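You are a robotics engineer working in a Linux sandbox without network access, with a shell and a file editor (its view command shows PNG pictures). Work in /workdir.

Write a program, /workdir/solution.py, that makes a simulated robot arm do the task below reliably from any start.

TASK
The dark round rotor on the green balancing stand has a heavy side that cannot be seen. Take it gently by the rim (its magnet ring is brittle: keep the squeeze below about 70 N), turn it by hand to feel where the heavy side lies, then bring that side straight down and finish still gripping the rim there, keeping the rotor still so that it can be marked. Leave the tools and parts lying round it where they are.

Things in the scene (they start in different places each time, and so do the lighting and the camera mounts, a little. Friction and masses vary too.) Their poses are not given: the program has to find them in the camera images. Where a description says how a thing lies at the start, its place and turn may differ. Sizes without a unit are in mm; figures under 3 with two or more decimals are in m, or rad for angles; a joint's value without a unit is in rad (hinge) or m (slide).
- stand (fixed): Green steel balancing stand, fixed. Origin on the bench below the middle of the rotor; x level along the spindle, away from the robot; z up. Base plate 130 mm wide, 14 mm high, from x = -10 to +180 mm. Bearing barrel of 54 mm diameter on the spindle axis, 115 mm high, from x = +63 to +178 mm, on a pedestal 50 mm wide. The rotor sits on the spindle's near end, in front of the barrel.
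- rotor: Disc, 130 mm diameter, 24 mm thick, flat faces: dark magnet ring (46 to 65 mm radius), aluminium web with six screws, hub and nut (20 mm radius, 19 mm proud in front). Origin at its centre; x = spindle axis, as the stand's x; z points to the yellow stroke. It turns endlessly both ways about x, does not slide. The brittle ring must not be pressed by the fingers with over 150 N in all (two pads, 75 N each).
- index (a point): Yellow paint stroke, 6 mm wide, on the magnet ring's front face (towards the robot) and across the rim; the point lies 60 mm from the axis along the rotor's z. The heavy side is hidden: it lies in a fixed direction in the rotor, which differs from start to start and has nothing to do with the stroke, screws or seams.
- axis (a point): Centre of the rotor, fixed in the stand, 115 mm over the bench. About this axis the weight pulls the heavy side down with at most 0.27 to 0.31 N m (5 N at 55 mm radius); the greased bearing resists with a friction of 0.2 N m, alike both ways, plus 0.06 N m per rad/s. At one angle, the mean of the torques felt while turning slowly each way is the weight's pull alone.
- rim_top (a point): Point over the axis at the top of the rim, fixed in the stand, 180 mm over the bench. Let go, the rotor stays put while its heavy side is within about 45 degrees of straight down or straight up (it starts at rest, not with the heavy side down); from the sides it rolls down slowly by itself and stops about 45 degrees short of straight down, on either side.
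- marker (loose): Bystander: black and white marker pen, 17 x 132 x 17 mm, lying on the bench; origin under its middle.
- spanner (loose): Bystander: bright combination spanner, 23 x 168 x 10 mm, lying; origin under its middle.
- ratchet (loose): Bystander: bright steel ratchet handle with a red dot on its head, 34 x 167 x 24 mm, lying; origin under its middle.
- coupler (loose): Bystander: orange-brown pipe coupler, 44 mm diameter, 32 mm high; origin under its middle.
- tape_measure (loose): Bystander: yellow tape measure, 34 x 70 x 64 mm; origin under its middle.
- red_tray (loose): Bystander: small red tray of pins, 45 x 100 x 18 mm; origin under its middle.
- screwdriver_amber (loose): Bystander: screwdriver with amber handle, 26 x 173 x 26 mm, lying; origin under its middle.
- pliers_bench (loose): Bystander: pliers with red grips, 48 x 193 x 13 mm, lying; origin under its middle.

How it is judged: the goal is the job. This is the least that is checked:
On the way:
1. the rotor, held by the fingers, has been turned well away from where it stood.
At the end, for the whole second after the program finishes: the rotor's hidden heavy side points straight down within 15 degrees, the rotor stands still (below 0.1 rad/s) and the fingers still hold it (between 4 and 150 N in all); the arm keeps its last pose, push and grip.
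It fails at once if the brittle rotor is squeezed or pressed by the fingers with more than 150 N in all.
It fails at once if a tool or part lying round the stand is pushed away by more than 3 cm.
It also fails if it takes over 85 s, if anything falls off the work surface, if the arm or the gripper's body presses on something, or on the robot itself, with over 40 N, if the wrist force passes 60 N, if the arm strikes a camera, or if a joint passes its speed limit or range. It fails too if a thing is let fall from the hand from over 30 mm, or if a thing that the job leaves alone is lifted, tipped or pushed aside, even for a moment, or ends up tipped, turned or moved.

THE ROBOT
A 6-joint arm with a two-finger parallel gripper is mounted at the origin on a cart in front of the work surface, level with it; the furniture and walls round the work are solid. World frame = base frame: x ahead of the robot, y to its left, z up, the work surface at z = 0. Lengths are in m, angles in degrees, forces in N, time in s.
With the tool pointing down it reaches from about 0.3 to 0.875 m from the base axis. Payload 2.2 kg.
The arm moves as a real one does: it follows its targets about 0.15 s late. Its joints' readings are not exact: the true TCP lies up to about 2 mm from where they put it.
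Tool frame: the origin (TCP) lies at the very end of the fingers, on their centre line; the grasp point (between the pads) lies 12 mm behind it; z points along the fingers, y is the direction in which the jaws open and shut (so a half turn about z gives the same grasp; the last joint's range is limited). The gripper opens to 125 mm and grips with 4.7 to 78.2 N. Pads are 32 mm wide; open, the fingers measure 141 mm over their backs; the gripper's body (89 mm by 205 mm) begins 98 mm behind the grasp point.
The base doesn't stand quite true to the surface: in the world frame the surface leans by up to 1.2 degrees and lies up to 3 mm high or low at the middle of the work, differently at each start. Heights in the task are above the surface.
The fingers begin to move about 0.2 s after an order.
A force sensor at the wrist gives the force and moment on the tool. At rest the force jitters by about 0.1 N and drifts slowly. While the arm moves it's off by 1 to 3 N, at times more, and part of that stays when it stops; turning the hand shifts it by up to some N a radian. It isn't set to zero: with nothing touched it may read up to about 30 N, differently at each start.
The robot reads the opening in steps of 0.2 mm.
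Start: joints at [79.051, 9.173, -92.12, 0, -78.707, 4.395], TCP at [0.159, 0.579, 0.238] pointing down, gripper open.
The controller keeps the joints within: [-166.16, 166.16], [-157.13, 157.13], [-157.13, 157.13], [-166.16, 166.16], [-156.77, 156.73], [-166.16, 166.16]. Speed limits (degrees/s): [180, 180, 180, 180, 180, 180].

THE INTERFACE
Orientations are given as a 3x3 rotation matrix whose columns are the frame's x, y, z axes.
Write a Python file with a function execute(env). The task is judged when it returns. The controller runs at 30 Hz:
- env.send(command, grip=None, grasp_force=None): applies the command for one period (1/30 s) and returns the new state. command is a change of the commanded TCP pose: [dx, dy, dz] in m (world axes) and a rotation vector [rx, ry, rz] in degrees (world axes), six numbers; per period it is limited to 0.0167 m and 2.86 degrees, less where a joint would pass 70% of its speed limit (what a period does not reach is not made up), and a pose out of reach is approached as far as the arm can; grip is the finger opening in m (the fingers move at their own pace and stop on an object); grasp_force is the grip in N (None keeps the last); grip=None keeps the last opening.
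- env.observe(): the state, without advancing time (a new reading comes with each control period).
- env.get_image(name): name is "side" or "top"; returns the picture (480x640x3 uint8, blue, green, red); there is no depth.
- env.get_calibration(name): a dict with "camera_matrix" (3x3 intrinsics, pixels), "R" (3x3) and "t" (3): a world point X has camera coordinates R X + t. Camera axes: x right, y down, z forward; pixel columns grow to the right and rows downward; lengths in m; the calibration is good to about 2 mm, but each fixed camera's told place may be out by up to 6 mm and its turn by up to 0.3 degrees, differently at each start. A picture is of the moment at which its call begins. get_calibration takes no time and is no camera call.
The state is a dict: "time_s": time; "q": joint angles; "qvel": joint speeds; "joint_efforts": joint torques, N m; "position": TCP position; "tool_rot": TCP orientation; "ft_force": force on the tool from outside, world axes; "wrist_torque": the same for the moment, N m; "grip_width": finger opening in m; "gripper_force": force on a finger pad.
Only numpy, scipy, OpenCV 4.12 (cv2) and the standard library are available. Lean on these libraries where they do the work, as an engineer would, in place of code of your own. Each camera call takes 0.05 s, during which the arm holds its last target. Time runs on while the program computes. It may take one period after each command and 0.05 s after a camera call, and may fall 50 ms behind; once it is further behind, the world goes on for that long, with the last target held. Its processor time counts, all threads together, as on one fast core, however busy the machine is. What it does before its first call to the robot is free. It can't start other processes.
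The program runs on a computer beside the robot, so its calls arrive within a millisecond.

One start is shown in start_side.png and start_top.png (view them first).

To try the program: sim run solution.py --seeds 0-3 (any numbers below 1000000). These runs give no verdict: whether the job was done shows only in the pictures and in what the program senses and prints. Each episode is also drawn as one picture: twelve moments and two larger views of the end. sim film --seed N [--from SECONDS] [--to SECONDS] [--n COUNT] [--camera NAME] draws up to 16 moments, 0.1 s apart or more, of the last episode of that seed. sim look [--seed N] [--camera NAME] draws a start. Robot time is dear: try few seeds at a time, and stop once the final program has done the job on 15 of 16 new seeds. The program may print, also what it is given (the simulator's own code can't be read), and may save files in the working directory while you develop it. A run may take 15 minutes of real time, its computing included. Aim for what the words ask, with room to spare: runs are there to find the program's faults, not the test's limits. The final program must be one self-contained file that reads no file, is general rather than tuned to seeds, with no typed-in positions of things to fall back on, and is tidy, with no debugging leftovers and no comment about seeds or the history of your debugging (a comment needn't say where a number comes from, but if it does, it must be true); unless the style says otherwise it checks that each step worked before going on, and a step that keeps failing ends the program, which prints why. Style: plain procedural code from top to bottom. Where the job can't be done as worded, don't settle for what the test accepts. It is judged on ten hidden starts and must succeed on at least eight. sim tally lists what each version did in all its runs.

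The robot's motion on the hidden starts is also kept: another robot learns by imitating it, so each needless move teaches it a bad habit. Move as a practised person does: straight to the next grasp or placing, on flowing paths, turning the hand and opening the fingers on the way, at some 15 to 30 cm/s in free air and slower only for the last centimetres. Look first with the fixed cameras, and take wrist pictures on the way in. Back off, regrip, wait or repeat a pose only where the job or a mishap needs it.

View /workdir/start_side.png

View /workdir/start_top.png

```bash
cd /workdir; ls -la; sim --help; which python python3; python3 -c "import cv2,scipy,numpy;print(cv2.__version__,scipy.__version__,numpy.__version__)"; nproc
```

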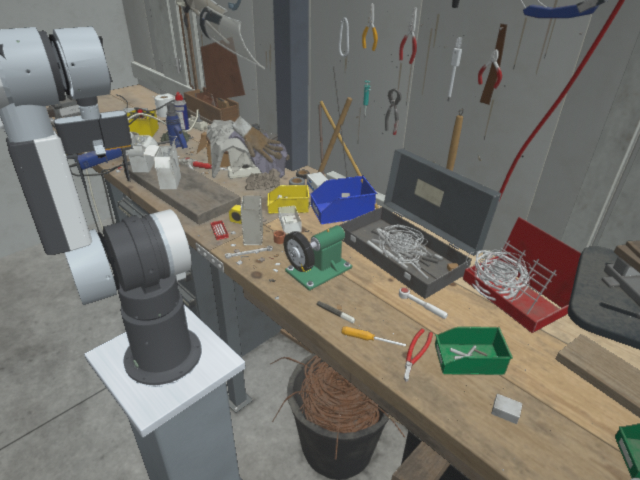

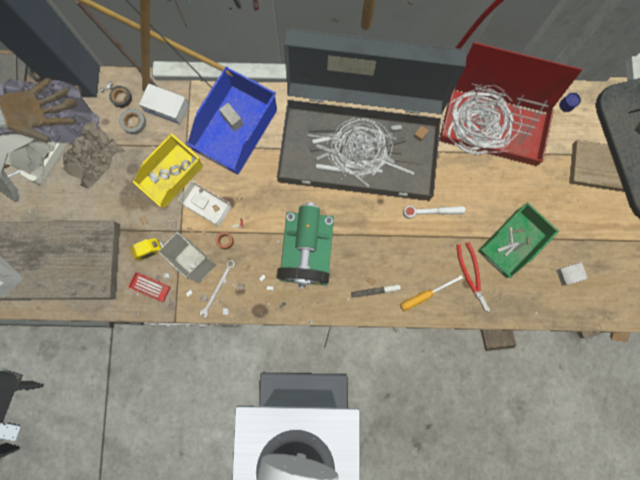

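```text
total 808
drwxr-xr-x  3 agent agent   4096 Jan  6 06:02 .
drwxr-xr-x 23 root  root    4096 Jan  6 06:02 ..
drwxr-xr-x  2 agent agent   4096 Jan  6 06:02 pics
-rw-r--r--  1 agent agent 420422 Jan  1  1970 start_side.png
-rw-r--r--  1 agent agent 391876 Jan  1  1970 start_top.png
usage: sim [-h] {run,look,film,tally} ...

positional arguments:
  {run,look,film,tally}

options:
  -h, --help            show this help message and exit
/bin/python
/bin/python3
4.12.0 1.16.1 2.3.5
4
```

```bash
cd /workdir; for c in run look film tally; do sim $c --help; done; sim tally; ls pics
python3 -c "
import cv2
a=cv2.imread('start_top.png')[180:310,240:370];b=cv2.imread('start_side.png')[195:325,255:385]
cv2.imwrite('z.png',cv2.resize(cv2.hconcat([a,b]),None,fx=6,fy=6,interpolation=cv2.INTER_CUBIC))"
```

View /workdir/z.png

```text
usage: sim run [-h] [--seeds SEEDS] [--film] program

positional arguments:
  program

options:
  -h, --help     show this help message and exit
  --seeds SEEDS
  --film
usage: sim look [-h] [--seed SEED] [--camera CAMERA]

options:
  -h, --help       show this help message and exit
  --seed SEED
  --camera CAMERA
usage: sim film [-h] [--seed SEED] [--from START] [--to STOP] [--n N]
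                [--camera CAMERA]

options:
  -h, --help       show this help message and exit
  --seed SEED
  --from START
  --to STOP
  --n N
  --camera CAMERA
usage: sim tally [-h] [program]

positional arguments:
  program

options:
  -h, --help  show this help message and exit
no runs yet
```

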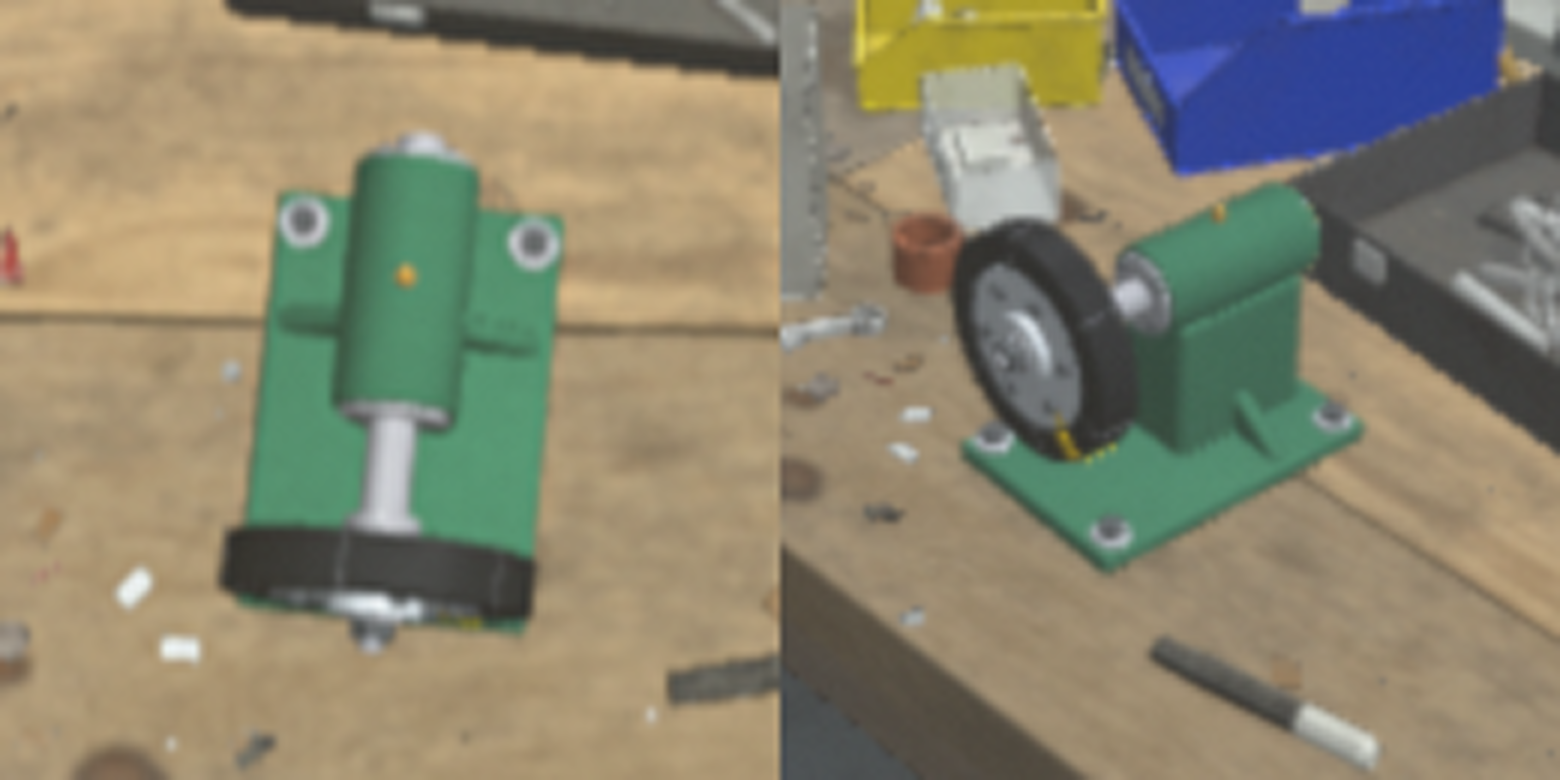

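```bash
cd /workdir; mkdir -p data; cat > grab.py <<'E'
import numpy as np, pickle, time
def execute(env):
    d={n:(env.get_image(n),env.get_calibration(n)) for n in('top','side')}
    d['s']=env.observe()
    pickle.dump(d,open('/workdir/data/grab_%d.pkl'%int(time.time()*1000),'wb'))
    np.set_printoptions(precision=4,suppress=True)
    print(d['s']); print(d['top'][1],d['side'][1])
E
time sim run grab.py --seeds 0-1; ls data pics
```

```text
seed 0: ran (1.4 s)
  peaks (forces smoothed over 0.04 s; joint_speed as a share of its limit): {'wrist_N': 0.14, 'joint_speed': 0.0}
  printed:
    {'time_s': 0.1, 'q': array([ 79.0507,   9.1744, -92.7079,   0.1346, -78.6902,   4.3952]), 'qvel': array([ 0.0787, -0.0738,  0.1052,  0.0755, -0.0034,  0.0624]), 'joint_efforts': array([  0.017 , -44.7032,  30.0569,  -1.8231,  -0.1449,   0.0101]), 'position': array([0.1569, 0.5738, 0.2329]), 'tool_rot': array([[ 0.2651,  0.9642, -0.0042],
           [ 0.9642, -0.2651, -0.0094],
           [-0.0101, -0.0015, -0.9999]]), 'ft_force': array([  3.8839,   7.1764, -12.1926]), 'wrist_torque': array([ 0.186 , -0.2504, -0.0833]), 'gripper_force': 0.0, 'grip_width': 0.12509499999999998}
    {'camera_matrix': array([[530.1937,   0.    , 315.583 ],
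           [  0.    , 530.1937, 238.019 ],
           [  0.    ,   0.    ,   1.    ]]), 'R': array([[ 0.0026, -1.    , -0.009 ],
           [-0.989 , -0.0013, -0.1482],
           [ 0.1482,  0.0093, -0.9889]]), 't': array([-0.0201,  0.576 ,  1.3593])} {'camera_matrix': array([[471.7738,   0.    , 320.3155],
           [  0.    , 471.7738, 239.6995],
           [  0.    ,   0.    ,   1.    ]]), 'R': array([[ 0.6826, -0.7303, -0.0285],
           [-0.4237, -0.3636, -0.8297],
           [ 0.5955,  0.5784, -0.5575]]), 't': array([-0.4027,  0.3197,  1.2741])}
seed 1: ran (1.4 s)
  peaks (forces smoothed over 0.04 s; joint_speed as a share of its limit): {'wrist_N': 0.86, 'joint_speed': 0.0}
  printed:
    {'time_s': 0.1, 'q': array([ 79.0576,   9.543 , -92.7161,   0.1473, -78.6986,   4.3954]), 'qvel': array([ 0.166 , -0.3928,  0.6895,  0.0573,  0.0845,  0.0362]), 'joint_efforts': array([ -0.7002, -39.5791,  29.9547,  -1.8909,  -0.1271,   0.0175]), 'position': array([0.1566, 0.573 , 0.229 ]), 'tool_rot': array([[ 0.265 ,  0.9642, -0.0056],
           [ 0.9641, -0.265 , -0.0159],
           [-0.0169, -0.0012, -0.9999]]), 'ft_force': array([ 1.3419, -7.1051, -3.807 ]), 'wrist_torque': array([-0.1093,  0.0164, -0.0795]), 'gripper_force': 0.0, 'grip_width': 0.12509499999999998}
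    {'camera_matrix': array([[530.1937,   0.    , 315.583 ],
           [  0.    , 530.1937, 238.019 ],
           [  0.    ,   0.    ,   1.    ]]), 'R': array([[-0.0191, -0.9998,  0.0057],
           [-0.994 ,  0.0184, -0.1079],
           [ 0.1077, -0.0078, -0.9942]]), 't': array([-0.0258,  0.5429,  1.3741])} {'camera_matrix': array([[471.7738,   0.    , 320.3155],
           [  0.    , 471.7738, 239.6995],
           [  0.    ,   0.    ,   1.    ]]), 'R': array([[ 0.6882, -0.7253, -0.0189],
           [-0.4443, -0.4007, -0.8013],
           [ 0.5736,  0.5598, -0.598 ]]), 't': array([-0.4157,  0.3093,  1.2867])}
2 run
data:
grab_1799215462122.pkl
grab_1799215462140.pkl

pics:

real	0m18.529s
user	0m0.085s
sys	0m0.020s
```

```bash
cd /workdir; sim run grab.py --seeds 2-11 | grep -E "^seed|run"; ls data pics; python3 -c "
import cv2,glob,pickle,numpy as np
fs=sorted(glob.glob('data/grab*'))
rows=[]
for f in fs:
    d=pickle.load(open(f,'rb'))
    rows.append(cv2.hconcat([d['top'][0][130:350,180:440],d['side'][0][150:370,190:450]]))
cv2.imwrite('z.png',cv2.vconcat([cv2.hconcat(rows[i:i+3]) for i in range(0,12,3)]))"
```

View /workdir/z.png

```text
seed 2: ran (1.4 s)
seed 3: ran (1.4 s)
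seed 4: ran (1.4 s)
seed 5: ran (1.4 s)
seed 6: ran (1.4 s)
seed 7: ran (1.4 s)
seed 8: ran (1.4 s)
seed 9: ran (1.4 s)
seed 10: ran (1.4 s)
seed 11: ran (1.4 s)
10 run
data:
grab_1799215462122.pkl
grab_1799215462140.pkl
grab_1799215483617.pkl
grab_1799215483719.pkl
grab_1799215483794.pkl
grab_1799215484020.pkl
grab_1799215495695.pkl
grab_1799215496173.pkl
grab_1799215496405.pkl
grab_1799215496555.pkl
grab_1799215505838.pkl
grab_1799215506577.pkl

pics:
```

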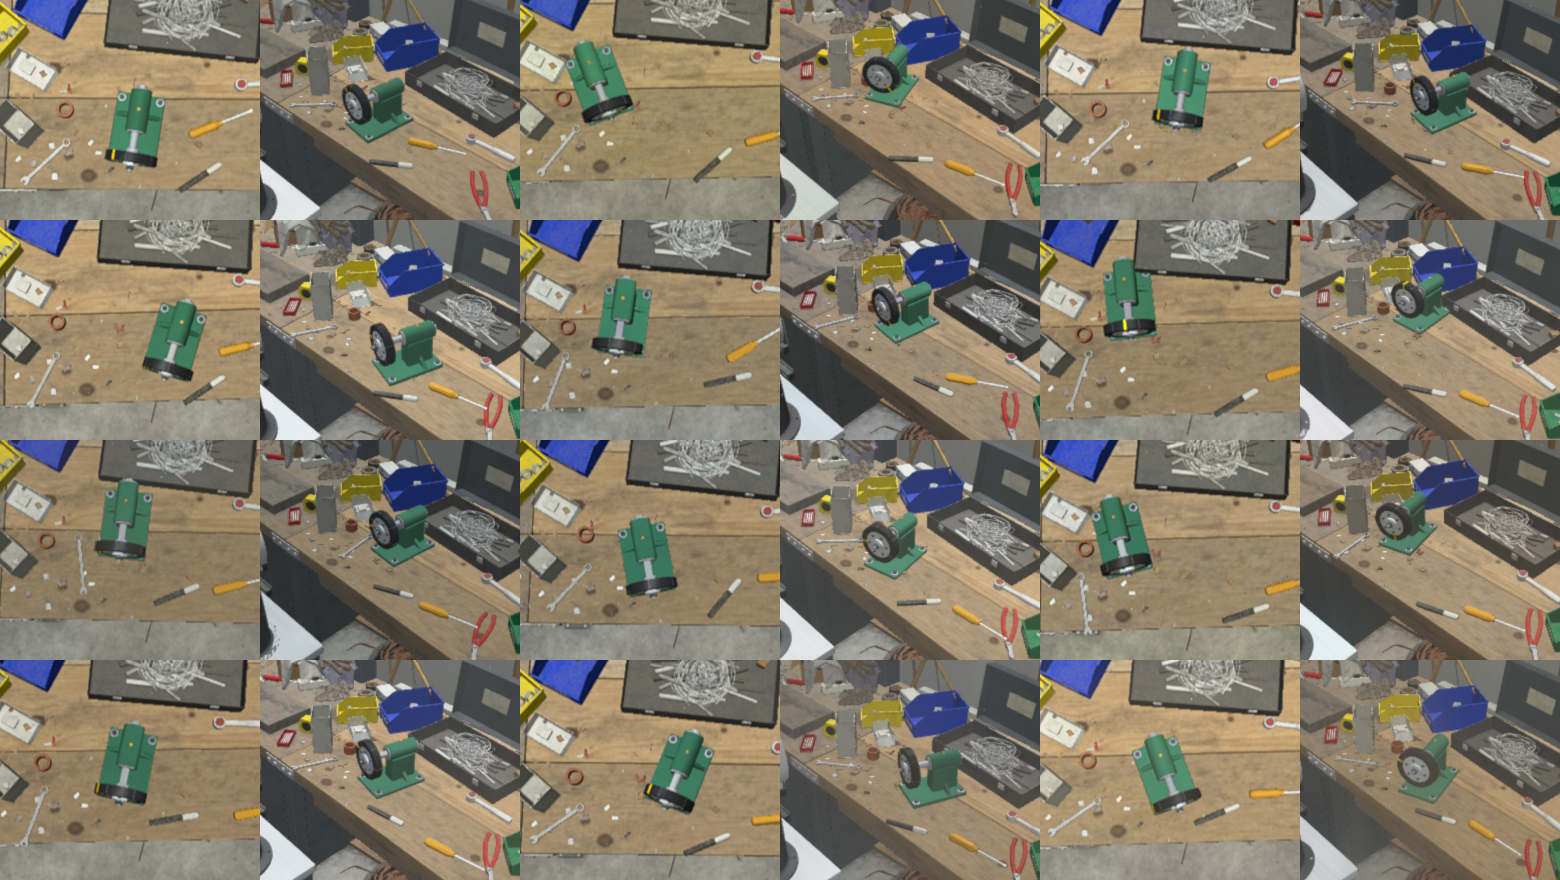

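```bash
cd /workdir; cat > vis.py <<'E'
import cv2, numpy as np
from scipy.optimize import least_squares
from scipy.spatial.transform import Rotation

AXIS_HEIGHT = 0.115
def box(x0, x1, half_width, z0, z1):
    return np.array([[x, y, z] for x in (x0, x1) for y in (-half_width, half_width) for z in (z0, z1)])
def cylinder(x0, x1, radius):
    a = np.linspace(0, 2*np.pi, 32, endpoint=False)
    return np.array([[x, radius*np.cos(t), AXIS_HEIGHT+radius*np.sin(t)] for x in (x0, x1) for t in a])
GREEN, DARK, METAL = (255,0,0), (0,255,0), (0,0,0)
PARTS = [(box(-.010,.180,.065,0,.014), GREEN),
         (box(.068,.173,.025,.014,.100), GREEN),
         (cylinder(.063,.178,.027), GREEN),
         (cylinder(.060,.063,.024), METAL),
         (cylinder(.012,.063,.010), METAL),
         (cylinder(-.012,.012,.065), DARK),
         (cylinder(-.012,-.012,.046), METAL),
         (cylinder(-.020,-.012,.020), METAL)]
def project(points, cal):
    p = (points @ cal['R'].T + cal['t']) @ cal['camera_matrix'].T
    return p[..., :2] / p[..., 2:]
def on_plane(px, cal, z):
    eye = -cal['R'].T @ cal['t']
    ray = cal['R'].T @ np.linalg.solve(cal['camera_matrix'], [px[0], px[1], 1])
    return eye + ray*(z-eye[2])/ray[2]
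def colour_maps(img):
    b,g,r = cv2.split(img.astype(np.float32))
    green = np.clip(((g-r)/(g+10)-0.05)/0.25,0,1)*np.clip(((g-b)/(g+10))/0.08,0,1)
    v = img.max(axis=2).astype(np.float32)
    dark = np.clip((85-v)/30,0,1)*(1-green)
    return np.dstack([green,dark])
def draw(pose, cal, corner, size, S=3):
    R = Rotation.from_euler('z', pose[3]).as_matrix()
    c = np.zeros((size*S,size*S,3),np.uint8)
    for pts,col in PARTS:
        p = (project(pts@R.T+pose[:3],cal)-corner+0.5)*S-0.5
        cv2.fillConvexPoly(c, cv2.convexHull(np.round(p*16).astype(np.int32)), col, cv2.LINE_8, 4)
    return cv2.resize(c,(size,size),interpolation=cv2.INTER_AREA)[...,:2].astype(np.float32)/255
def fit_view(maps, cal, guess, blurs, size=120):
    pose=np.array(guess,float)
    mid = pose[:3]+[.07*np.cos(pose[3]),.07*np.sin(pose[3]),.07]
    corner=np.round(project(mid,cal))-size//2
    seen=np.dstack([cv2.getRectSubPix(np.ascontiguousarray(maps[...,k]),(size,size),tuple(corner+(size-1)/2)) for k in (0,1)])
    for blur in blurs:
        def res(p):
            return cv2.GaussianBlur(draw(np.array([p[0],p[1],0,p[2]]),cal,corner,size)-seen,(0,0),blur).ravel()
        steps=np.diag([.001,.001,.01])*blur
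        def jac(p): return np.column_stack([(res(p+s)-res(p-s))/(2*s.sum()) for s in steps])
        r=least_squares(res,pose[[0,1,3]],jac,x_scale=[1,1,10],max_nfev=8,ftol=1e-3,method='lm')
        pose[[0,1,3]]=r.x
    m=draw(pose,cal,corner,size)
    return pose,(m*seen).sum((0,1))/(m*m).sum((0,1)),m,seen,corner
E
cat > tv.py <<'E'
from vis import *
import glob,pickle,time
np.set_printoptions(precision=4,suppress=True)
out=[]
for f in sorted(glob.glob('data/grab*')):
    d=pickle.load(open(f,'rb'));t=time.process_time()
    img,cal=d['top'];maps=colour_maps(img)
    n,lab,st,cen=cv2.connectedComponentsWithStats((maps[...,0]>.5).astype(np.uint8))
    best=None
    for i in range(1,n):
        if st[i,4]<600: continue
        c=on_plane(cen[i],cal,.06)
        r=fit_view(maps,cal,[c[0]-.1,c[1],0,0],(4,2,1))
        print('  ',st[i,4],r[0],r[1])
        if best is None or r[1].min()>best[1].min(): best=r
    s=fit_view(colour_maps(d['side'][0]),d['side'][1],best[0],(3,1))
    print(best[0],s[0]-best[0],best[1],s[1],time.process_time()-t)
    row=[]
    for r,im in((best,img),(s,d['side'][0])):
        x,y=r[4].astype(int)
        e=r[2]-r[3]
        row+=[im[y:y+120,x:x+120],np.uint8(np.dstack([e[...,1],e[...,0],e[...,1]])*127+128)]
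    out.append(cv2.hconcat(row))
cv2.imwrite('z.png',cv2.resize(cv2.vconcat([cv2.hconcat(out[i:i+2]) for i in range(0,12,2)]),None,fx=1.7,fy=1.7))
E
OMP_NUM_THREADS=1 python3 tv.py
```

View /workdir/z.png

```text
   2720 [ 0.4882 -0.5849  0.      0.0074] [0.6998 0.0033]
   2534 [ 0.4386 -0.0068  0.     -0.1528] [0.8989 0.6549]
[ 0.4386 -0.0068  0.     -0.1528] [-0.0066  0.0025  0.      0.0266] [0.8989 0.6549] [0.8404 0.7574] 0.4446469580000001
   2357 [0.5327 0.0858 0.     0.3574] [0.883  0.8528]
   2676 [ 0.4844 -0.5766  0.     -0.0029] [0.6991 0.0529]
[0.5327 0.0858 0.     0.3574] [ 0.0047 -0.0136  0.      0.0302] [0.883  0.8528] [0.8229 0.8039] 0.4539176440000001
   2316 [ 0.5136 -0.0348  0.     -0.1637] [0.8772 0.5901]
   2638 [ 0.4863 -0.5921  0.      0.0136] [0.6977 0.0448]
[ 0.5136 -0.0348  0.     -0.1637] [0.0019 0.0001 0.     0.0193] [0.8772 0.5901] [0.8615 0.7606] 0.410425756
   2598 [ 0.4884 -0.5821  0.      0.0033] [0.6971 0.    ]
   2389 [ 0.4407 -0.1069  0.     -0.3198] [0.8854 0.6729]
[ 0.4407 -0.1069  0.     -0.3198] [0.0024 0.0093 0.     0.0105] [0.8854 0.6729] [0.8586 0.7171] 0.45281354900000004
   2343 [ 0.5096  0.065   0.     -0.1451] [0.8796 0.6686]
   2561 [ 0.4817 -0.5814  0.     -0.0088] [0.6959 0.0639]
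[ 0.5096  0.065   0.     -0.1451] [0.003  0.0065 0.     0.0257] [0.8796 0.6686] [0.8572 0.7339] 0.3909377840000001
   2242 [0.5734 0.0781 0.     0.075 ] [0.8603 0.718 ]
   2694 [ 0.4822 -0.5811  0.      0.0026] [0.6983 0.0564]
[0.5734 0.0781 0.     0.075 ] [ 0.0022 -0.0062  0.      0.0513] [0.8603 0.718 ] [0.7682 0.6792] 0.423111268
   2212 [ 0.5375  0.0001  0.     -0.0982] [0.8665 0.6901]
   2559 [ 0.4889 -0.5867  0.      0.0045] [0.66   0.0387]
[ 0.5375  0.0001  0.     -0.0982] [0.0157 0.0126 0.     0.0101] [0.8665 0.6901] [0.8707 0.8396] 0.47813614299999996
   2631 [ 0.494  -0.589   0.      0.0284] [0.699  0.0615]
   2380 [ 0.4584 -0.0053  0.      0.1907] [0.8886 0.7217]
[ 0.4584 -0.0053  0.      0.1907] [-0.0115  0.0029  0.      0.0432] [0.8886 0.7217] [0.7541 0.6157] 0.48091701500000017
   2221 [0.5188 0.0836 0.     0.2276] [0.8691 0.7132]
   2578 [ 0.4864 -0.5901  0.     -0.0036] [0.6958 0.0419]
[0.5188 0.0836 0.     0.2276] [ 0.0036 -0.0031  0.      0.069 ] [0.8691 0.7132] [0.7103 0.7139] 0.4572065839999997
   2660 [ 0.4871 -0.5861  0.      0.0237] [0.6953 0.0642]
   2492 [ 0.4736 -0.0172  0.     -0.205 ] [0.8937 0.6319]
[ 0.4736 -0.0172  0.     -0.205 ] [0.0014 0.0096 0.     0.0058] [0.8937 0.6319] [0.7963 0.6339] 0.5563998779999997
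   2357 [ 0.4861 -0.0597  0.     -0.3746] [0.8684 0.7236]
   2713 [ 0.4792 -0.5885  0.      0.0411] [0.6989 0.0134]
[ 0.4861 -0.0597  0.     -0.3746] [0.0139 0.0089 0.     0.0261] [0.8684 0.7236] [0.734  0.5125] 0.5724949339999998
   2531 [ 0.4853 -0.5792  0.     -0.0121] [0.6935 0.0258]
   2361 [ 0.465  -0.0517  0.      0.335 ] [0.8785 0.5181]
[ 0.465  -0.0517  0.      0.335 ] [0.0059 0.0089 0.     0.0617] [0.8785 0.5181] [0.5994 0.2219] 0.7617051479999999
```

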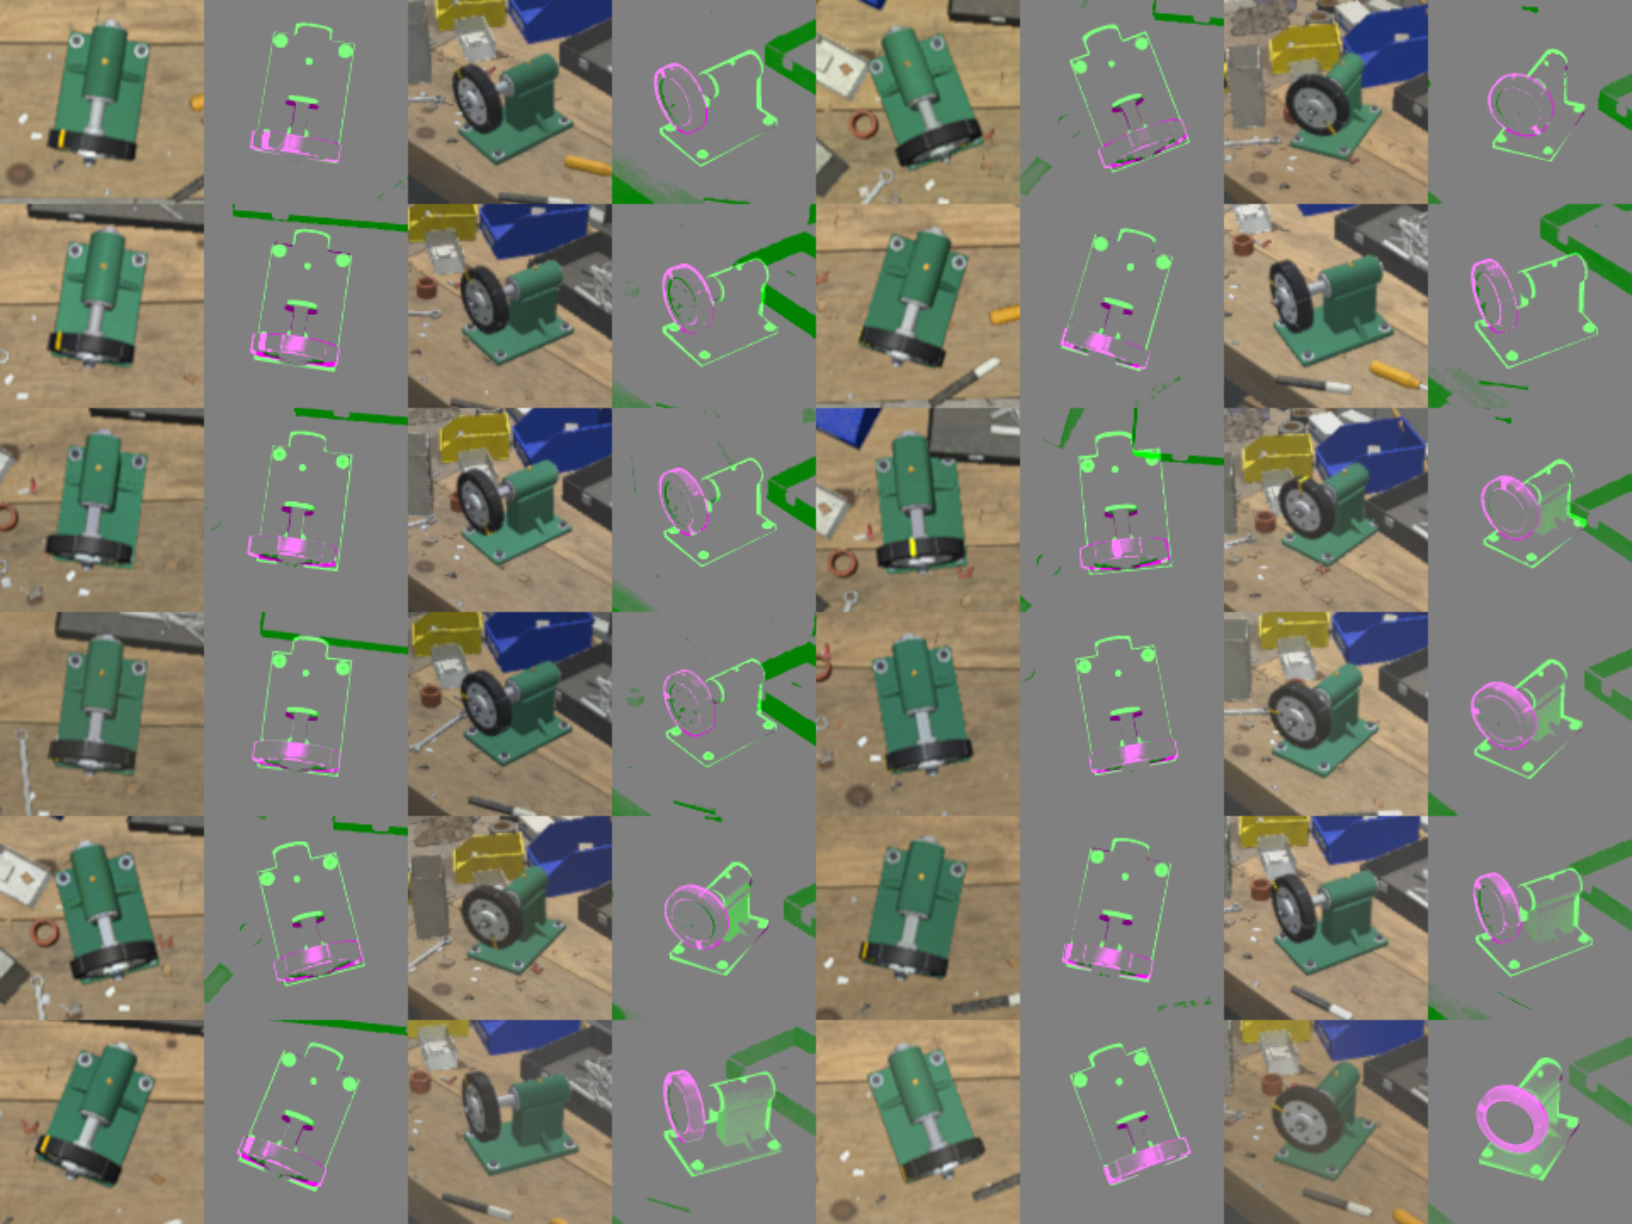

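```bash
cd /workdir; sed -i 's/(cylinder(.063,.178,.027), GREEN)/(cylinder(.067,.174,.027), GREEN)/; s/cylinder(.060,.063,.024)/cylinder(.063,.067,.024)/' vis.py
cat vis.py > exp1.py; cat >> exp1.py <<'E'
import pickle,time
def execute(env):
    log=[];pics=[]
    ims={n:(env.get_image(n),env.get_calibration(n)) for n in('top','side')}
    img,cal=ims['top'];maps=colour_maps(img)
    n,lab,st,cen=cv2.connectedComponentsWithStats((maps[...,0]>.5).astype(np.uint8))
    best=None
    for i in range(1,n):
        if st[i,4]<600: continue
        c=on_plane(cen[i],cal,.06)
        r=fit_view(maps,cal,[c[0]-.1,c[1],0,0],(4,2,1))
        if best is None or r[1].min()>best[1].min(): best=r
    s2=fit_view(colour_maps(ims['side'][0]),ims['side'][1],best[0],(3,1))
    pose=best[0].copy(); pose[:2]=.7*pose[:2]+.3*s2[0][:2]
    print(pose)
    C=pose[:3]+[0,0,.115]; ax=np.array([np.cos(pose[3]),np.sin(pose[3]),0]); up=np.array([0,0,1.])
    R0=Rotation.from_matrix(np.column_stack([np.cross(ax,-up),ax,-up]))
    s=env.observe(); S=dict(p=s['position'].copy(),R=Rotation.from_matrix(s['tool_rot']),s=s)
    def go(p,R,tag,th=0,**k):
        s=env.send(np.r_[p-S['p'],(R*S['R'].inv()).as_rotvec(degrees=True)],**k)
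        S.update(p=p.copy(),R=R,s=s); log.append(dict(s,tag=tag,cp=p.copy(),cR=R.as_matrix(),th=th)); return s
    mj=lambda u:u**3*(10-15*u+6*u*u)
    def line(p,R,T,tag,**k):
        p0,Ra=S['p'],S['R'];rv=(R*Ra.inv()).as_rotvec();N=int(T*30)
        for i in range(1,N+1):
            u=mj(i/N);go(p0+u*(p-p0),Rotation.from_rotvec(u*rv)*Ra,tag,**k)
    line(C+up*.12,R0,3.5,'app',grip=.06)
    line(C+up*.042,R0,1.2,'down')
    line(C+up*.042,R0,.7,'rest')
    off=np.zeros(3)
    def arc(a,b,T,tag,F0=None,**k):
        N=int(T*30)
        for i in range(1,N+1):
            u=i/N; r=.15
            u=(u*u/(2*r) if u<r else (1-r-(1-u)**2/(2*r) if u>1-r else u-r/2))/(1-r)
            th=np.radians(a+(b-a)*u);Q=Rotation.from_rotvec(ax*th);rad=Q.apply(up)
            if F0 is not None:
                F=S['s']['ft_force']-F0
                off[:]+=(rad*(F@rad)+ax*(F@ax))*.0002/30
                if np.linalg.norm(F)>40: raise RuntimeError('force')
            go(C+off+rad*.042,Q*R0,tag,th,**k)
    def pic(): pics.append((len(log),env.get_image('top'),env.get_image('side')))
    try:
        pic()
        arc(0,-55,2,'f1');arc(-55,55,4,'f2');arc(55,55,.5,'f2s');arc(55,-55,4,'f3');arc(-55,0,2,'f4');arc(0,0,.5,'f4s')
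        F0=S['s']['ft_force'].copy()
        arc(0,0,2,'close',F0,grip=0.0,grasp_force=20);pic()
        arc(0,-55,3,'g1',F0);pic();arc(-55,55,4,'g2',F0);arc(55,55,.5,'g2s',F0);pic();arc(55,-55,4,'g3',F0);arc(-55,0,2,'g4',F0);arc(0,0,.5,'g4s',F0);pic()
        arc(0,0,1,'open',grip=.05)
    finally:
        pickle.dump(dict(log=log,pics=pics,C=C,ax=ax,ims=ims),open('/workdir/data/e1_%d.pkl'%round(C[0]*1000),'wb'))
E
sim run exp1.py --seeds 0-1; ls data pics
```

```text
seed 0: ran (37.47 s, 0.17 s of it while the program computed)
  peaks (forces smoothed over 0.04 s; joint_speed as a share of its limit): {'wrist_N': 20.99, 'joint_speed': 0.28}
  printed:
    [ 0.43696118 -0.00609246  0.         -0.15314346]
seed 1: ran (37.43 s, 0.13 s of it while the program computed)
  peaks (forces smoothed over 0.04 s; joint_speed as a share of its limit): {'wrist_N': 21.27, 'joint_speed': 0.33}
  printed:
    [0.53402644 0.0815162  0.         0.35645488]
seed 0 drawn, picture: /workdir/pics/film_14_0.png
seed 1 drawn, picture: /workdir/pics/film_14_1.png
2 run
data:
e1_437.pkl
e1_534.pkl
grab_1799215462122.pkl
grab_1799215462140.pkl
grab_1799215483617.pkl
grab_1799215483719.pkl
grab_1799215483794.pkl
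grab_1799215484020.pkl
grab_1799215495695.pkl
grab_1799215496173.pkl
grab_1799215496405.pkl
grab_1799215496555.pkl
grab_1799215505838.pkl
grab_1799215506577.pkl

pics:
film_14_0.png
film_14_1.png
```

View /workdir/pics/film_14_1.png

```bash
cd /workdir; python3 -c "import matplotlib" ; cat > plot.py <<'E'
import cv2,numpy as np
COL=[(0,0,220),(0,160,0),(220,0,0),(0,0,0),(200,0,200),(0,170,200)]
def panel(x,ys,title,W=800,H=220,marks=(),dots=False):
    im=np.full((H,W,3),255,np.uint8);ys=np.array(ys,float);ys=ys.reshape(len(x),-1);x=np.array(x)
    lo,hi=np.nanmin(ys),np.nanmax(ys)+1e-9
    X=lambda v:(60+(v-x.min())/(np.ptp(x)+1e-9)*(W-70));Y=lambda v:(H-18-(v-lo)/(hi-lo)*(H-36))
    def ticks(a,b,n):
        s=10**np.floor(np.log10((b-a)/n));s*=min(k for k in(1,2,5,10) if (b-a)/(s*k)<=n);return np.arange(np.ceil(a/s)*s,b,s)
    for v in ticks(lo,hi,8):
        cv2.line(im,(60,int(Y(v))),(W,int(Y(v))),(225,)*3);cv2.putText(im,'%.3g'%round(v,6),(2,int(Y(v))+4),0,.4,(0,0,0))
    for v in ticks(x.min(),x.max(),14): cv2.putText(im,'%g'%round(v,6),(int(X(v))-5,H-3),0,.4,(0,0,0))
    for v,t in marks:
        cv2.line(im,(int(X(v)),0),(int(X(v)),H),(200,)*3);cv2.putText(im,t,(int(X(v)),26),0,.33,(90,)*3)
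    for k in range(ys.shape[1]):
        ok=np.isfinite(ys[:,k]);p=np.int32(np.c_[X(x[ok]),Y(ys[ok,k])])
        if dots:
            for q in p: cv2.circle(im,tuple(int(v) for v in q),1,COL[k],-1)
        else: cv2.polylines(im,[p],False,COL[k],1,cv2.LINE_AA)
    cv2.putText(im,title,(70,12),0,.5,(0,0,0));return im
E
cat > a1.py <<'E'
import pickle,glob,sys
from plot import *
from scipy.spatial.transform import Rotation as Ro
cols=[]
for f in sorted(glob.glob('data/e1_*')):
    d=pickle.load(open(f,'rb'));L=d['log'];g=lambda k:np.array([l[k] for l in L])
    t=g('time_s');tag=g('tag');mk=[(t[i],tag[i]) for i in range(1,len(t)) if tag[i]!=tag[i-1]]
    R=g('tool_rot');i0=np.where(tag=='rest')[0][-1]
    F=g('ft_force')-g('ft_force')[i0];M=g('wrist_torque')-g('wrist_torque')[i0]
    B=np.column_stack([d['ax'],np.cross([0,0,1],d['ax']),[0,0,1]])
    tl=lambda v:np.einsum('nij,ni->nj',R,v)
    e=(g('position')-g('cp'));sel=t>t[i0]
    cols.append(cv2.vconcat([panel(t,F@B,'F stand',marks=mk),panel(t,M@B,'M stand',marks=mk),panel(t,tl(F),'F tool',marks=mk),panel(t,tl(M),'M tool',marks=mk),
      panel(t[sel],(e@B)[sel]*1000,'pos err',marks=mk),panel(t,np.c_[g('gripper_force'),g('grip_width')*200],'grip',marks=mk)]))
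    print(g('q')[np.argmax(g('th'))],g('q')[np.argmin(g('th'))],g('q')[i0],g('grip_width').min())
cv2.imwrite('z.png',cv2.hconcat(cols))
E
python3 a1.py
```

View /workdir/z.png

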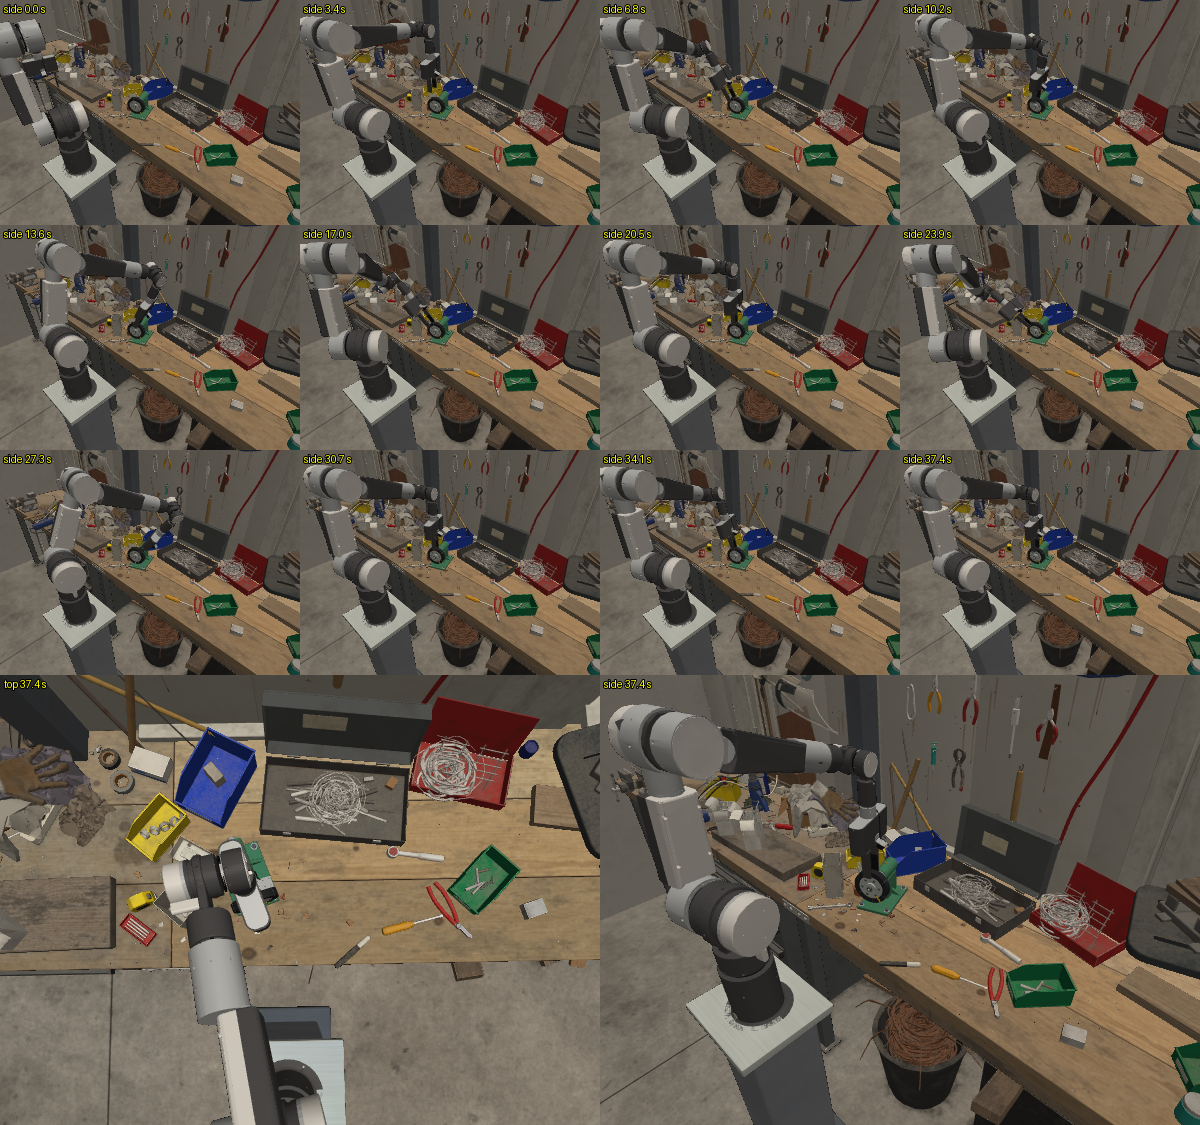

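```text
[ -39.51621324   15.36740556 -110.92118799   44.57820031  -89.6219815
 -136.15236624] [  38.32947069   23.98476476 -106.86192533  -32.90055172  -92.65396857
  -31.33348963] [   5.35184917  -11.20764614 -120.44124289    0.58179724  -70.53375037
  -76.08966718] 0.024034
[ -18.10573777   36.81735     -81.06222983   40.8095682  -100.61005366
 -135.20725797] [  47.47081683   21.46194841 -110.28194162  -45.44792244  -82.02577695
  -42.37198245] [  13.37760498    4.16236028 -105.33368125    1.01625318  -70.54683836
  -97.41013043] 0.023837
Traceback (most recent call last):
  File "<string>", line 1, in <module>
    import matplotlib
ModuleNotFoundError: No module named 'matplotlib'
```

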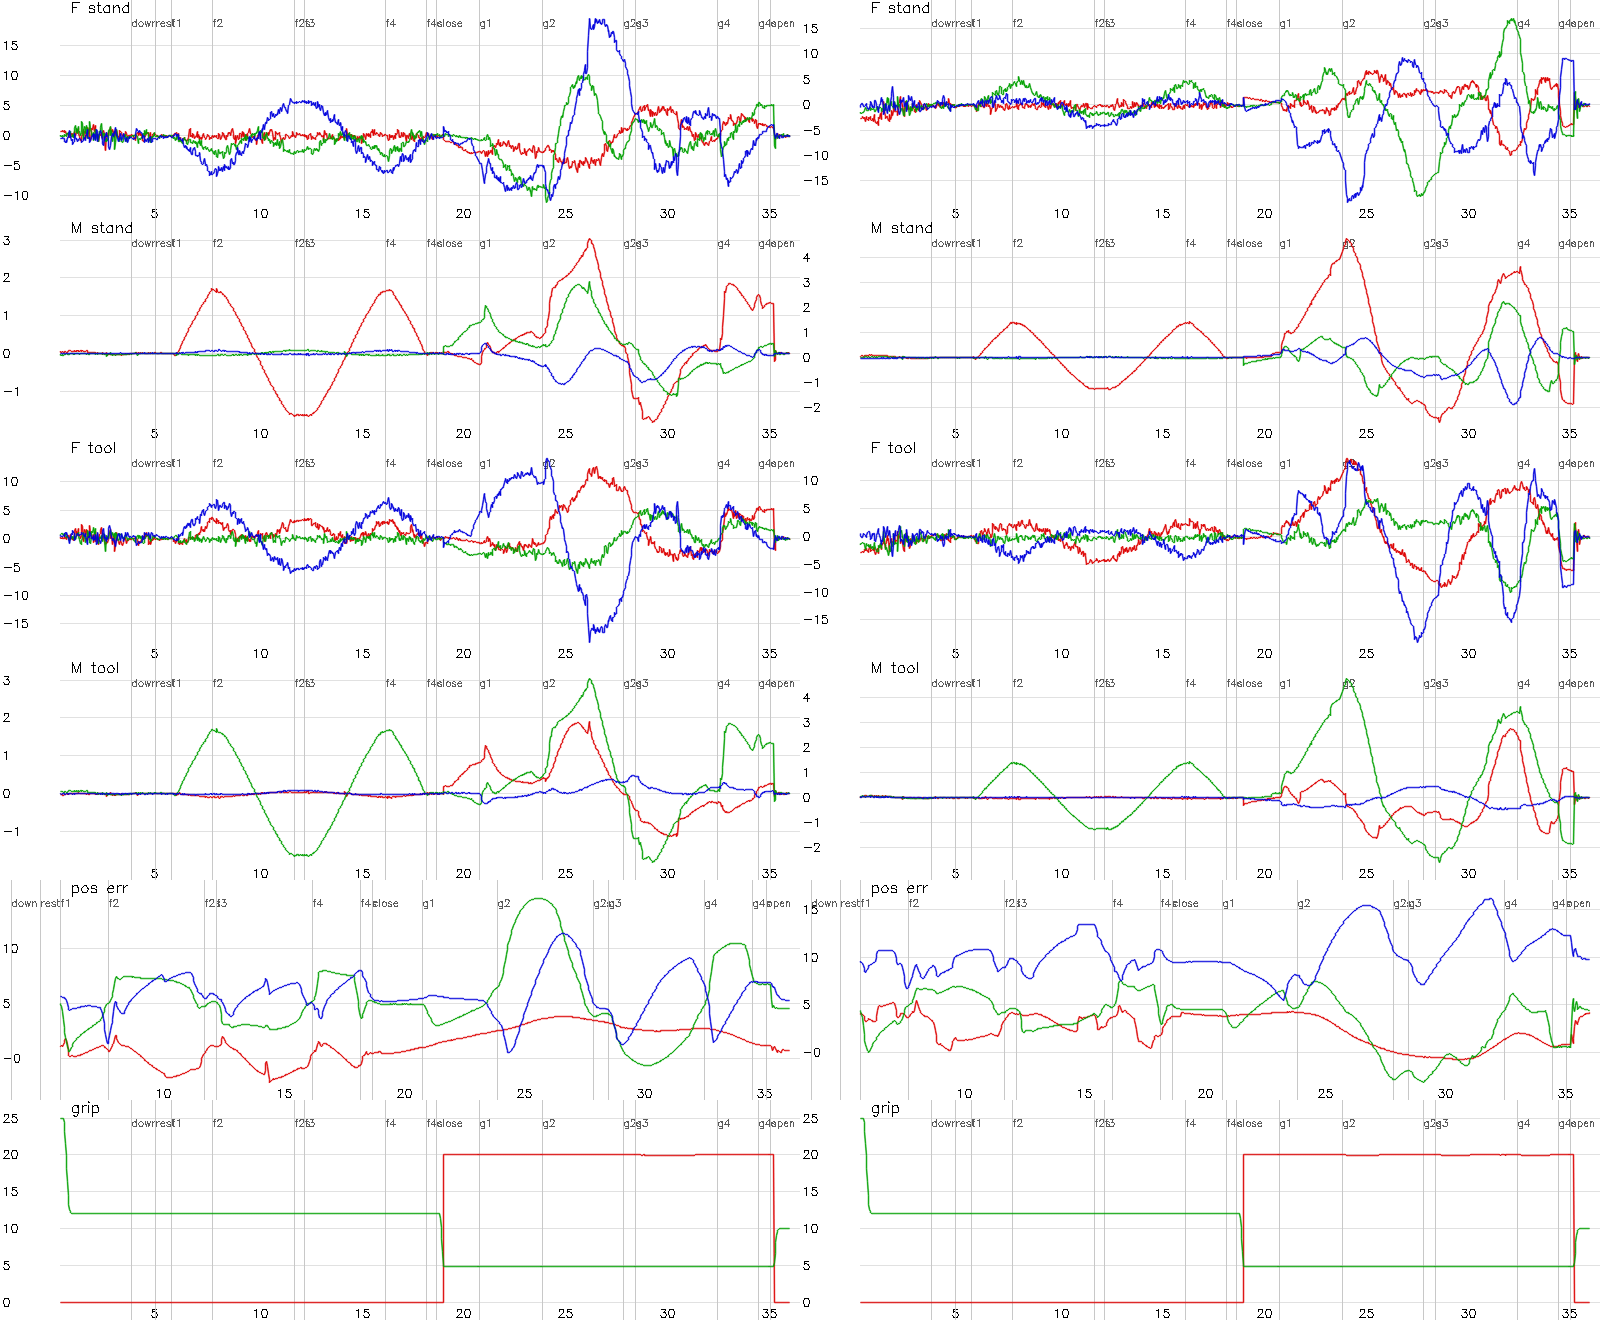

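```bash
cd /workdir; cat > a2.py <<'E'
import pickle,glob,sys
from plot import *
from scipy.spatial.transform import Rotation as Ro
from scipy.ndimage import uniform_filter1d as uf
np.set_printoptions(precision=3,suppress=True,linewidth=150)
def skew(v): return np.array([[0,-v[2],v[1]],[v[2],0,-v[0]],[-v[1],v[0],0]])
cols=[]
for f in sorted(glob.glob('data/e1_*')):
    d=pickle.load(open(f,'rb'));L=d['log'];g=lambda k:np.array([l[k] for l in L])
    t=g('time_s');tag=g('tag');mk=[(t[i],tag[i]) for i in range(1,len(t)) if tag[i]!=tag[i-1]]
    R=g('tool_rot');F=g('ft_force');M=g('wrist_torque');P=g('position')
    free=t<t[tag=='close'][0]
    AF=np.array([np.c_[r,np.eye(3)] for r in R])
    AM=np.array([np.c_[r,skew([0,0,1])@r,np.eye(3)] for r in R])
    def fit(A,Y):
        c=np.linalg.lstsq(A[free].reshape(-1,A.shape[2]),Y[free].ravel(),rcond=None)[0];print(c);return Y-A@c
    F=fit(AF,F);M=fit(AM,M)
    tl=lambda v:np.einsum('nij,ni->nj',R,v)
    Ft,Mt=tl(F),tl(M)
    print('sd',Ft[free].std(0),Mt[free].std(0),'ac',[round(np.corrcoef(Ft[free][k:,0],Ft[free][:-k,0])[0,1],2) for k in(1,2,3,5,8,15,30)])
    gr=g('gripper_force')>10
    print('My~F',np.linalg.lstsq(Mt[gr][:,1:2],Ft[gr,0],rcond=None)[0]**-1,np.linalg.lstsq(Mt[gr][:,0:1],Ft[gr,1],rcond=None)[0]**-1)
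    ax=d['ax'];th=np.degrees(np.arctan2(np.cross([0,0,1],-R[:,:,2])@ax,-R[:,2,2]))
    taus=np.array([Mt[:,1]-l*Ft[:,0] for l in(.28,.32,.36)]).T
    cols.append(cv2.vconcat([panel(t[free],Ft[free],'F tool',marks=mk),panel(t[free],Mt[free],'M tool',marks=mk),panel(t,Ft,'F tool',marks=mk),panel(t,Mt,'M tool',marks=mk),
      panel(t,uf(taus,15,axis=0),'tau',marks=mk),panel(t,th,'th',marks=mk)]))
cv2.imwrite('z.png',cv2.hconcat(cols))
E
python3 a2.py
```

View /workdir/z.png

```text
[  6.95   -5.33    0.309   7.165  -0.296 -11.86 ]
[-0.063  0.062  0.077  0.021  0.345  2.013  0.089 -0.479 -0.003]
sd [0.554 0.501 0.527] [0.014 0.019 0.006] ac [np.float64(0.52), np.float64(0.33), np.float64(0.27), np.float64(0.09), np.float64(0.03), np.float64(0.04), np.float64(-0.07)]
My~F [0.277] [-0.317]
[-2.824  2.471 -3.754 -0.418 -3.001 -7.301]
[ 0.003  0.074  0.038  0.157  0.061  1.611 -0.037 -0.045 -0.008]
sd [0.544 0.524 0.572] [0.014 0.019 0.011] ac [np.float64(0.57), np.float64(0.34), np.float64(0.19), np.float64(0.12), np.float64(0.02), np.float64(-0.09), np.float64(-0.09)]
My~F [0.303] [-0.281]
```

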